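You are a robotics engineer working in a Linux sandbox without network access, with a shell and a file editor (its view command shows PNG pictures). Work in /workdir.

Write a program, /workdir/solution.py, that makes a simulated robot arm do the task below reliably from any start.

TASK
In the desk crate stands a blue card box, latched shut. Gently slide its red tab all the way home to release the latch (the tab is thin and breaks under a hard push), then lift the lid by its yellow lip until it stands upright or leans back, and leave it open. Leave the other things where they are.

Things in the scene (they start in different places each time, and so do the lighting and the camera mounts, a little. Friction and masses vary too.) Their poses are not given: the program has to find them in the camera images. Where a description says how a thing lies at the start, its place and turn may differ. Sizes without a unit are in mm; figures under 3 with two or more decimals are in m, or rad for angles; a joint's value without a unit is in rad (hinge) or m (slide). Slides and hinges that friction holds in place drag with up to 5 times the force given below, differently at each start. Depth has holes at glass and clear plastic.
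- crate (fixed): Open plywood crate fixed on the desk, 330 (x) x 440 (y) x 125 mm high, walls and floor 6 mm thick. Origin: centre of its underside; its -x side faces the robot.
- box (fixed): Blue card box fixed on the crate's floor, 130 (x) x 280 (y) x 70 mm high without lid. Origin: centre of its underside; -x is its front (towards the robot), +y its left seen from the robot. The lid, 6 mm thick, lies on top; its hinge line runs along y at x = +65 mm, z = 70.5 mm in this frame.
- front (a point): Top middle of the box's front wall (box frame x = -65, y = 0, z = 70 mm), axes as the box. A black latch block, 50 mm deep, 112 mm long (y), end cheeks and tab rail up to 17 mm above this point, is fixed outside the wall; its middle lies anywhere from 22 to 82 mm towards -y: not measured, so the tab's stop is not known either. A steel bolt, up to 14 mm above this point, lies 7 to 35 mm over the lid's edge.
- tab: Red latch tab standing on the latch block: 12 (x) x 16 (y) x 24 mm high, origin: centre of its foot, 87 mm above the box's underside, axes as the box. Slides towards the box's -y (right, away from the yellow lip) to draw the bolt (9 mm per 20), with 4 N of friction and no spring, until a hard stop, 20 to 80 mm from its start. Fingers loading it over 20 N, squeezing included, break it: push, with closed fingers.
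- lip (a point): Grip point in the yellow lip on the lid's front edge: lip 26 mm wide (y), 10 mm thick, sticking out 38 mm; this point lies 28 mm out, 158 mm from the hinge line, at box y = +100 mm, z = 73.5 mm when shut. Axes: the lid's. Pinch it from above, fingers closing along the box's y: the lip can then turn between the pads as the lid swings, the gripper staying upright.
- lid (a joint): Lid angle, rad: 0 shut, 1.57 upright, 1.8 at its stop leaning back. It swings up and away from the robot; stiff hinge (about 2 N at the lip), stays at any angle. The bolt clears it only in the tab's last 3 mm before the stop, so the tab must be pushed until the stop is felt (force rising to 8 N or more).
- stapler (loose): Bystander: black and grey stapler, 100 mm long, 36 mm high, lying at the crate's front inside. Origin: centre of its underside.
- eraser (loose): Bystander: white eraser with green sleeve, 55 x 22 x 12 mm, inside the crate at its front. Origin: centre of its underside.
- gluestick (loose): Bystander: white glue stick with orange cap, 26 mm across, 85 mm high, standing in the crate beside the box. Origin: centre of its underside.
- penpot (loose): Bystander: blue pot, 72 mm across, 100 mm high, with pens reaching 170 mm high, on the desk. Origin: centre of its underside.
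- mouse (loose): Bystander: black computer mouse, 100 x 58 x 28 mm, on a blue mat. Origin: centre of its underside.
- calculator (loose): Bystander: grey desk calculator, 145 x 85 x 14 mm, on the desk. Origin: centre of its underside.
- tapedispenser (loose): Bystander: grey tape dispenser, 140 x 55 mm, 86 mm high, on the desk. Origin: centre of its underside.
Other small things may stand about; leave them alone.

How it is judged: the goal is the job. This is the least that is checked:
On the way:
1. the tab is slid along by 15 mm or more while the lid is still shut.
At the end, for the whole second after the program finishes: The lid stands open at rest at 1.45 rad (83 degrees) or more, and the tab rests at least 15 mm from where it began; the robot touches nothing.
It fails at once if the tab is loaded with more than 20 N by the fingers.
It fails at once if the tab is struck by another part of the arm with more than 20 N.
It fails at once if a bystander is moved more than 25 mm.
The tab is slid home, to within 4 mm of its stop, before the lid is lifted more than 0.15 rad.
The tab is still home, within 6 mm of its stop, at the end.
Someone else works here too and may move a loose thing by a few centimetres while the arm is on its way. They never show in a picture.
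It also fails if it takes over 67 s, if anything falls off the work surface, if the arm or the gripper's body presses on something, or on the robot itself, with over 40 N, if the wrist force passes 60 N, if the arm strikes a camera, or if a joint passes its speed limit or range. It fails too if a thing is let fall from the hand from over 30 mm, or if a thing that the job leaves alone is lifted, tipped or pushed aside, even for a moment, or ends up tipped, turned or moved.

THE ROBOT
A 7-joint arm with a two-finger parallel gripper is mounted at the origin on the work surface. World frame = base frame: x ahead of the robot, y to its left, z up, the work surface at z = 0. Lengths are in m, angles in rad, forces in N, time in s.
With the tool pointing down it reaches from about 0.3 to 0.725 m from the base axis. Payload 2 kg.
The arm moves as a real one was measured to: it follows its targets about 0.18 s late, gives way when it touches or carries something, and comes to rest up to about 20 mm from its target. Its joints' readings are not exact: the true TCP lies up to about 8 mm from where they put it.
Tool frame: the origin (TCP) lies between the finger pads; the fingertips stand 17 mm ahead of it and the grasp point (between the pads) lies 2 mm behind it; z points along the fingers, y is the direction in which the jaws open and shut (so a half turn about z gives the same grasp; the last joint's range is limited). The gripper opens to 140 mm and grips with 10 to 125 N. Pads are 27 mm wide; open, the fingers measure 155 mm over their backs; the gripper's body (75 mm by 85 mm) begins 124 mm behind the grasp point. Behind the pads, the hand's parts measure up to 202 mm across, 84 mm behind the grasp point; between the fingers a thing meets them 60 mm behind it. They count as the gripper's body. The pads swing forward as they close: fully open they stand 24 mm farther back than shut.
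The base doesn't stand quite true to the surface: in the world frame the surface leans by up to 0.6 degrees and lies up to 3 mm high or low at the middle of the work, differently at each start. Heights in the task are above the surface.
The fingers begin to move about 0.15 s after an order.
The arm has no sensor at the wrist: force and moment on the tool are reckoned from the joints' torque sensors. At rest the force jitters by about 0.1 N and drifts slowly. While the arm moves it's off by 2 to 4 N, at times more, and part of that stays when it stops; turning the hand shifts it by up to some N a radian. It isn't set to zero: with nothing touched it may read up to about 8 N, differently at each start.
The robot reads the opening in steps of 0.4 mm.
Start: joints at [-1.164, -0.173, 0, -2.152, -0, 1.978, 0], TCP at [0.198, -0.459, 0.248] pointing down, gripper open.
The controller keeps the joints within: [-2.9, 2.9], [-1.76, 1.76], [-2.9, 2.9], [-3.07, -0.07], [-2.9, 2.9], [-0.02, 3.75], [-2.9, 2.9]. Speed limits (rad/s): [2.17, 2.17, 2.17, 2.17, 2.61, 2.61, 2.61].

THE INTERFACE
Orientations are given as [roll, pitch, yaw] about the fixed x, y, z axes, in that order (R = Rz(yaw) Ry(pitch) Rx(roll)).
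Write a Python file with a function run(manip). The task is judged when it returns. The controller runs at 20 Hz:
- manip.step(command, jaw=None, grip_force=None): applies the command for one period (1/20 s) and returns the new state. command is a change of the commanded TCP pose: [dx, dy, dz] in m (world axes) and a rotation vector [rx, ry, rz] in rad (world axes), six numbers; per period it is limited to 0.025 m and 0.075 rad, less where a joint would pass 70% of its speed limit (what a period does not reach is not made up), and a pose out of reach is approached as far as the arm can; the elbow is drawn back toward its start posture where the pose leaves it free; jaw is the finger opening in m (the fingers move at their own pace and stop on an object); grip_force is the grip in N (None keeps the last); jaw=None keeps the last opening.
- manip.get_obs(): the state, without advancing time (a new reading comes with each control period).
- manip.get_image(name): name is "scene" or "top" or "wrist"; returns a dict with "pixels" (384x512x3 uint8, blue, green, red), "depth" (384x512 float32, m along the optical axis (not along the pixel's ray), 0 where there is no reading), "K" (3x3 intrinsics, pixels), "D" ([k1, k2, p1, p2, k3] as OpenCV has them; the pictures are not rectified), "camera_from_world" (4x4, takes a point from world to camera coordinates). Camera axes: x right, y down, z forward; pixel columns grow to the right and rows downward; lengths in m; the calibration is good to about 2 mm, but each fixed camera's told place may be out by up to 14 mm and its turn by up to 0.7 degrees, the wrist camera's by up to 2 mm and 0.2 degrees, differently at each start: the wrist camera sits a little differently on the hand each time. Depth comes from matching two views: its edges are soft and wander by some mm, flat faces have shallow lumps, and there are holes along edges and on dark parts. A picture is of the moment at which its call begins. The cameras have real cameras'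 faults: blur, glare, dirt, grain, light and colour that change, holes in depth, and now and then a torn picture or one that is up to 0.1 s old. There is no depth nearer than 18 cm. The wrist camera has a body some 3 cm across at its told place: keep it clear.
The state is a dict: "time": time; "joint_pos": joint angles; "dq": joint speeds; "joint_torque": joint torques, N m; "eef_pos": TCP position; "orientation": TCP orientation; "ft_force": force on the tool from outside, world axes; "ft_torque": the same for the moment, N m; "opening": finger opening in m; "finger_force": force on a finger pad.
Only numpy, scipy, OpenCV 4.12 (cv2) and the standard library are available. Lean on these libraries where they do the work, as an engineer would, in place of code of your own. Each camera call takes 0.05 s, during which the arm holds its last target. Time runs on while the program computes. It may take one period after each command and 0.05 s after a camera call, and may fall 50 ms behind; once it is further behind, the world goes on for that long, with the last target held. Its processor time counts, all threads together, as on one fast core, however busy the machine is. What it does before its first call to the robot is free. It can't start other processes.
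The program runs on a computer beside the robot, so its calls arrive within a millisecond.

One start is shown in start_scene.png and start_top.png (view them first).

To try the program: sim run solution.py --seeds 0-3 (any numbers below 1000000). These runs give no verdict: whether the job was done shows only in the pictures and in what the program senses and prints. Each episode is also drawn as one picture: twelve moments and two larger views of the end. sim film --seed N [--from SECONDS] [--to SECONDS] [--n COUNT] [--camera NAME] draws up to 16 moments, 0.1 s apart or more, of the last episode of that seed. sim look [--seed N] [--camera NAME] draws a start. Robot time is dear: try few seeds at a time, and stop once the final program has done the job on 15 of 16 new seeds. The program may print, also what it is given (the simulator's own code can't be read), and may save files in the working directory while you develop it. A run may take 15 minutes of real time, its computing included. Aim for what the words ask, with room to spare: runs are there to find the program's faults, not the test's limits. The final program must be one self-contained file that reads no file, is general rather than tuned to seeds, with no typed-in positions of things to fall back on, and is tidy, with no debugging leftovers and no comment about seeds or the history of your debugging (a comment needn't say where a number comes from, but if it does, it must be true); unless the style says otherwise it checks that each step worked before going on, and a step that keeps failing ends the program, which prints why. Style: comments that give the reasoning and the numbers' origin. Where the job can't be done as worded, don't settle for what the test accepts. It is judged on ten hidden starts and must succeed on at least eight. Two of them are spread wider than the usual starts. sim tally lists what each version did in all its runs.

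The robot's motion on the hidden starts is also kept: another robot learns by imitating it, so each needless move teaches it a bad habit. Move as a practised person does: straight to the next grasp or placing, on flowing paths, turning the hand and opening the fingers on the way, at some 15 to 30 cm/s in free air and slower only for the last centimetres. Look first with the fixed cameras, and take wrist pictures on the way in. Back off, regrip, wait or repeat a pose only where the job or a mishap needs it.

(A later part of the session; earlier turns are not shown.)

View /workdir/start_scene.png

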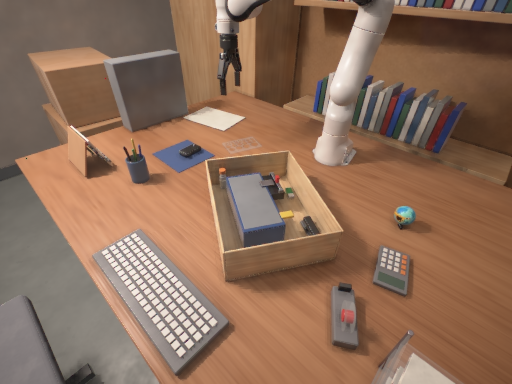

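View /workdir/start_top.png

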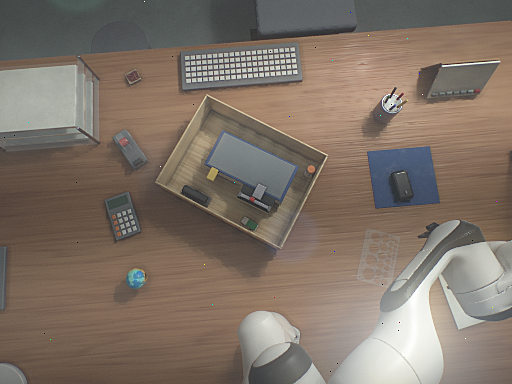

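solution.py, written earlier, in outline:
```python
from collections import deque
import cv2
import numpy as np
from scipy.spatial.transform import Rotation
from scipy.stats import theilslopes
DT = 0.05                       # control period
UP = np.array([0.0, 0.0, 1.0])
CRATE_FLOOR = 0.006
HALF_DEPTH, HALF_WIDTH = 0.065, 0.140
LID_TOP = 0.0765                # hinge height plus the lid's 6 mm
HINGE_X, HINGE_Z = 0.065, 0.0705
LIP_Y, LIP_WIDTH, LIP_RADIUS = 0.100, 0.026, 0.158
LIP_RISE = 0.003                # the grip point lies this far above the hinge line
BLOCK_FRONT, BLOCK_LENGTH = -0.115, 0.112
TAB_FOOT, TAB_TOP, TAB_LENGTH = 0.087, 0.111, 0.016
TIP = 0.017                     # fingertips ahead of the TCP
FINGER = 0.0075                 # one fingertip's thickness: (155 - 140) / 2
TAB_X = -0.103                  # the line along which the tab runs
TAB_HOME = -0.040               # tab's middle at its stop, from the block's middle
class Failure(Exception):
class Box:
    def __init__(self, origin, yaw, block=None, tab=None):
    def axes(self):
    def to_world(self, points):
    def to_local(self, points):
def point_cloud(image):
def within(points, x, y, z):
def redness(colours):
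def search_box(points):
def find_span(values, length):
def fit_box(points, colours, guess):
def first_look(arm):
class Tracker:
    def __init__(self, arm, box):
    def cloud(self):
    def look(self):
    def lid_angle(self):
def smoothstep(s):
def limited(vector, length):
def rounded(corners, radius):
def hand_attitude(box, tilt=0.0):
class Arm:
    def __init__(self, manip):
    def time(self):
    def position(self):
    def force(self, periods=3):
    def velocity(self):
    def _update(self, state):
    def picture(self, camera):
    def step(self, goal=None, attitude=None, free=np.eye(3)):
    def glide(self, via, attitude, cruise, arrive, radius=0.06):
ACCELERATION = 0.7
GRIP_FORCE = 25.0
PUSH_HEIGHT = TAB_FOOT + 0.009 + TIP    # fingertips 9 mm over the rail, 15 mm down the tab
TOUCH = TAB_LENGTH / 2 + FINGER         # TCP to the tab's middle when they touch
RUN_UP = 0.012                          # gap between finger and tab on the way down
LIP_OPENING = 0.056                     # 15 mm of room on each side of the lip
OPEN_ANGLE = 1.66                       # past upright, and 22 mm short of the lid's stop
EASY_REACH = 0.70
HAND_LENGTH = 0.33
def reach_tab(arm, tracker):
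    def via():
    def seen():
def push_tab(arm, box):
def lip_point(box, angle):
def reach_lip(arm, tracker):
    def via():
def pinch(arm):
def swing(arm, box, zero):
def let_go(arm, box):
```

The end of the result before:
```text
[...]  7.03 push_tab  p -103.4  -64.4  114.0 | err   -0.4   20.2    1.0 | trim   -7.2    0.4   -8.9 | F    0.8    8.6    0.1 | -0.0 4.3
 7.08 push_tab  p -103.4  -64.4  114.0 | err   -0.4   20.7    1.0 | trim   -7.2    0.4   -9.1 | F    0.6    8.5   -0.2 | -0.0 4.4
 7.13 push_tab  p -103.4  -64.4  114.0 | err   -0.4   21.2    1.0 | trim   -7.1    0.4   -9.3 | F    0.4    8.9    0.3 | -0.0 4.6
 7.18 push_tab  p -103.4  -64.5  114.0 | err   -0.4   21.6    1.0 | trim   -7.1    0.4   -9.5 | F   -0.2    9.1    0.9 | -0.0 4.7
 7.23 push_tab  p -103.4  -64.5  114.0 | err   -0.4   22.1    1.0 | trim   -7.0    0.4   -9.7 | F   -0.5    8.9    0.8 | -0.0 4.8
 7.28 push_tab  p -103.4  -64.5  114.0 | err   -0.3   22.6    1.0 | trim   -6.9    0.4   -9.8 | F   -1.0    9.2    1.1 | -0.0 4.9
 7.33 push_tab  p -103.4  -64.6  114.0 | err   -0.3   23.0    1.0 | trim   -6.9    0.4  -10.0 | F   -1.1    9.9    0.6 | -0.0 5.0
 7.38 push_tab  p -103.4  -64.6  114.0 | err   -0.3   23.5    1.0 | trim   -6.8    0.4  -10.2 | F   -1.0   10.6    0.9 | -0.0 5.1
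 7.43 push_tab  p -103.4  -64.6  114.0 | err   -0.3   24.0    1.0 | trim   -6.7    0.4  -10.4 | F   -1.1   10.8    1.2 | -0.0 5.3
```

```bash
cd /workdir; cat > dev/kin.py <<'E'
import numpy as np
from scipy.spatial.transform import Rotation as R
A=[0,0,0,.0825,-.0825,0,.088];D=[.333,0,.316,0,.384,0,0];AL=np.array([0,-1,1,1,-1,1,1])*np.pi/2
def fk(q,L=0.0):
    T=np.eye(4);ax=[];pt=[]
    for a,d,al,t in zip(A,D,AL,q):
        ca,sa,c,s=np.cos(al),np.sin(al),np.cos(t),np.sin(t)
        T=T@np.array([[c,-s,0,a],[s*ca,c*ca,-sa,-sa*d],[s*sa,c*sa,ca,ca*d],[0,0,0,1]]);ax.append(T[:3,2]);pt.append(T[:3,3])
    p=T[:3,3]+T[:3,2]*L
    J=np.array([np.r_[np.cross(z,p-o),z] for z,o in zip(ax,pt)]).T
    return p,T[:3,:3],J
E
cat > dev/a1.py <<'E'
import sys,pickle,numpy as np
sys.path[:0]=['.','dev']
from solution import *
from kin import *
np.set_printoptions(precision=2,suppress=True,linewidth=200)
d=pickle.load(open('data/run_2.pkl','rb'));L=d['log']
for l in L[::60]:
    p,Rm,J=fk(l['joint_pos']);print((l['eef_pos']-p)@Rm*1e3,(R.from_matrix(Rm).inv()*R.from_euler('xyz',l['orientation'])).as_rotvec())
b=Box(*L[-1]['box'])
for n,o,im in d['ims']:
    if n!='wrist':continue
    P,C=point_cloud(im);f=fit_box(P,C,b)
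    print('%.2f'%o['time'],b.to_local(o['eef_pos'])*1e3,np.degrees(o['orientation']),None if f is None else (b.to_local(f.origin)*1e3,round(np.degrees(f.yaw-b.yaw),2),f.block,f.tab))
Q=b.to_local(P);m=within(Q,(.05,.12),(.05,.15),(.215,.25));print('lip',np.percentile(Q[m],[2,50,98],axis=0)*1e3)
for y in (-.1,-.05,0,.05,.1):
    m=within(Q,(-.075,-.055),(y-.01,y+.01),(.064,.074));m2=within(Q,(.05,.12),(y-.01,y+.01),(.17,.18));print(y,np.median(Q[m],axis=0)*1e3,np.median(Q[m2],axis=0)*1e3)
for l in L:
    if l['ph']=='swing' and round(l['time']*20)%5==0: print(np.degrees(l['orientation']),l['joint_pos'],l['ft_torque'])
E
python3 dev/a1.py
```

```text
[  0.    -0.   333.87] [ 0.  0. -0.]
[ -0.    -0.   333.87] [ 0. -0. -0.]
[ -0.    -0.   333.87] [ 0. -0. -0.]
[ -0.    -0.   333.87] [ 0. -0. -0.]
[ -0.    -0.   333.87] [ 0. -0.  0.]
1.93 [-107.14 -181.43  211.09] [179.53   0.62 -34.28] None
2.13 [-111.33 -132.21  208.05] [179.42   0.65 -29.  ] (array([-4.46, -6.65, -0.77]), np.float64(0.03), np.float64(-0.04112870693962076), np.float64(-0.025939098668209905))
2.33 [-112.9   -81.29  204.14] [179.07  -0.05 -26.1 ] (array([-2.9 , -4.62, -0.08]), np.float64(-0.04), np.float64(-0.04121024603747654), np.float64(-0.02708380360046879))
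2.53 [-109.32  -34.87  195.98] [178.8   -0.89 -25.07] (array([-2.41, -2.42,  0.26]), np.float64(0.12), np.float64(-0.04198906088548675), np.float64(-0.028251113743676733))
8.23 [-106.68  -21.03  122.3 ] [-179.75   -1.49  -25.32] (array([-1.9 , -0.67,  0.27]), np.float64(0.13), np.float64(-0.04111220829953889), np.float64(-0.08094864308841693))
8.43 [-102.1    38.27  129.67] [-179.76   -2.27  -24.91] (array([ 0.13, -0.16, -0.11]), np.float64(0.03), np.float64(-0.040505931879974005), np.float64(-0.08018893136963223))
8.63 [-102.98   86.1   121.43] [-179.66   -1.08  -24.85] (array([1.24, 0.6 , 0.  ]), np.float64(-0.01), np.float64(-0.039041326099270024), np.float64(-0.08027990599973073))
13.08 [110.55 103.25 276.76] [-179.32   -0.6   -26.38] None
lip [[ 75.4   79.9  216.89]
 [ 78.88  91.59 235.26]
 [ 86.66 103.37 238.14]]
-0.1 [-62.06 -97.03  72.12] [ 74.9  -99.58 175.16]
-0.05 [-59.3  -48.6   68.95] [ 75.31 -50.36 175.55]
0 [-63.49  -0.63  71.78] [ 74.84  -1.01 175.32]
0.05 [-56.22  50.09  66.25] [ 75.4   49.32 175.61]
0.1 [-56.56  98.43  66.33] [ 75.57  99.84 175.68]
[-180.      0.41  -25.3 ] [ 0.02 -0.03  0.2  -2.45  0.02  2.41  0.66] [-0.65 -0.24 -0.13]
[-179.98    0.42  -25.34] [ 0.04 -0.03  0.19 -2.45  0.02  2.41  0.66] [ 0.16 -0.01 -0.09]
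[180.     0.46 -25.36] [ 0.06 -0.03  0.17 -2.44  0.02  2.4   0.66] [ 0.95 -0.24  0.06]
[179.5    0.93 -25.49] [ 0.07 -0.05  0.15 -2.41  0.02  2.34  0.66] [ 1.13  0.18 -0.02]
[179.23   1.08 -25.91] [ 0.08 -0.08  0.13 -2.35  0.02  2.25  0.65] [0.92 0.35 0.31]
[179.33   1.18 -25.87] [ 0.08 -0.09  0.11 -2.28  0.02  2.16  0.63] [1.04 0.49 0.36]
[179.83   0.92 -26.05] [ 0.08 -0.08  0.08 -2.2   0.02  2.1   0.61] [0.81 0.67 0.33]
[179.79   1.55 -26.14] [ 0.08 -0.04  0.06 -2.1   0.02  2.03  0.58] [0.87 1.69 0.18]
[179.75   1.93 -26.2 ] [ 0.07  0.02  0.03 -1.98  0.01  1.97  0.55] [1.02 2.26 0.34]
[179.92   1.86 -26.36] [ 0.05  0.09  0.02 -1.86  0.01  1.93  0.53] [0.84 2.39 0.13]
[-179.99    1.61  -26.54] [ 0.04  0.17  0.01 -1.76  0.01  1.9   0.5 ] [0.58 2.3  0.04]
```

```bash
cd /workdir; cat > dev/lag2.py <<'E'
import pickle,glob,numpy as np,sys
sys.path[:0]=['.','dev']
from kin import *
from scipy.optimize import least_squares
from scipy.signal import lfilter
np.set_printoptions(precision=3,suppress=True,linewidth=200)
S=[]
for f in glob.glob('data/ex_*')+glob.glob('data/run_*'):
    L=pickle.load(open(f,'rb'))['log']
    t=np.array([l['time'] for l in L]);k=np.round((t-t[0])*20).astype(int)
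    U=np.array([l.get('cmd',l.get('sent')) for l in L]);Y=np.array([l['eef_pos'] for l in L])
    Uf=U[np.searchsorted(k,np.arange(k[-1]+1),side='right')-1]
    m=np.array([l.get('ph','reach').startswith('reach') for l in L])
    if 'run' in f:
        t0=[l['time'] for l in L if l['ph']=='reach_lip'][0];m&=~((t>=t0)&(t<t0+.8))
    J=np.array([fk(l['joint_pos'],.33387)[2][:3] for l in L]);dq=np.array([l['dq'] for l in L])
    m&=np.linalg.norm(np.einsum('nij,nj->ni',J,dq),axis=1)>.015
    S.append((f,k,Uf,Y,m,J,dq))
def sim(Uf,d,p):
    u=np.vstack([Uf[:1]]*d+[Uf])[:len(Uf)]-Uf[0]
    return lfilter([p[0]],[1,-(2-p[0]-p[1]),1-p[1]],u,axis=0)+Uf[0]
for d in (0,1,2):
  for f,k,Uf,Y,m,J,dq in S:
    def res(p):
        e=Y-sim(Uf,d,p)[k]+np.einsum('nij,nj->ni',J,np.tanh(dq/.01)*p[2:9])
        return np.r_[e[m].ravel(),p[2:]*.05]
    r=least_squares(res,[.2,.7]+[0]*7);p=r.x
    print(d,f,p[:2],'lag %.3f'%(.05*(d+p[1]/p[0]-1)),p[2:]*1e3,'rms %.2f'%(np.std(r.fun)*1e3))
E
python3 dev/lag2.py
```

```text
0 data/ex_03ea1c17.pkl [0.058 0.292] lag 0.204 [ -6.97    8.655   0.349   8.675 -11.124  16.526   0.   ] rms 3.23
0 data/ex_03d2b92a.pkl [0.057 0.301] lag 0.216 [ -5.962   8.178  12.14    6.121 -23.277  16.267   0.   ] rms 2.53
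0 data/run_2.pkl [0.064 0.317] lag 0.197 [ 0.792  9.363  1.8    7.004 -8.669 23.208  0.   ] rms 4.13
1 data/ex_03ea1c17.pkl [0.079 0.329] lag 0.209 [ -8.133   8.086  -0.269   8.04  -13.136  15.225   0.   ] rms 3.10
1 data/ex_03d2b92a.pkl [0.08  0.356] lag 0.222 [ -6.856   7.967  12.157   5.911 -24.808  15.788   0.   ] rms 2.46
1 data/run_2.pkl [0.089 0.363] lag 0.204 [ -0.533   8.986   2.33    6.703 -12.604  23.236   0.   ] rms 3.57
2 data/ex_03ea1c17.pkl [0.113 0.371] lag 0.214 [ -9.108   7.685  -0.752   7.562 -14.904  14.241   0.   ] rms 3.02
2 data/ex_03d2b92a.pkl [0.125 0.441] lag 0.226 [ -7.494   7.913  12.11    5.817 -25.81   15.511   0.   ] rms 2.43
2 data/run_2.pkl [0.129 0.42 ] lag 0.212 [ -2.491   8.572   3.205   6.253 -16.266  22.698   0.   ] rms 3.18
```

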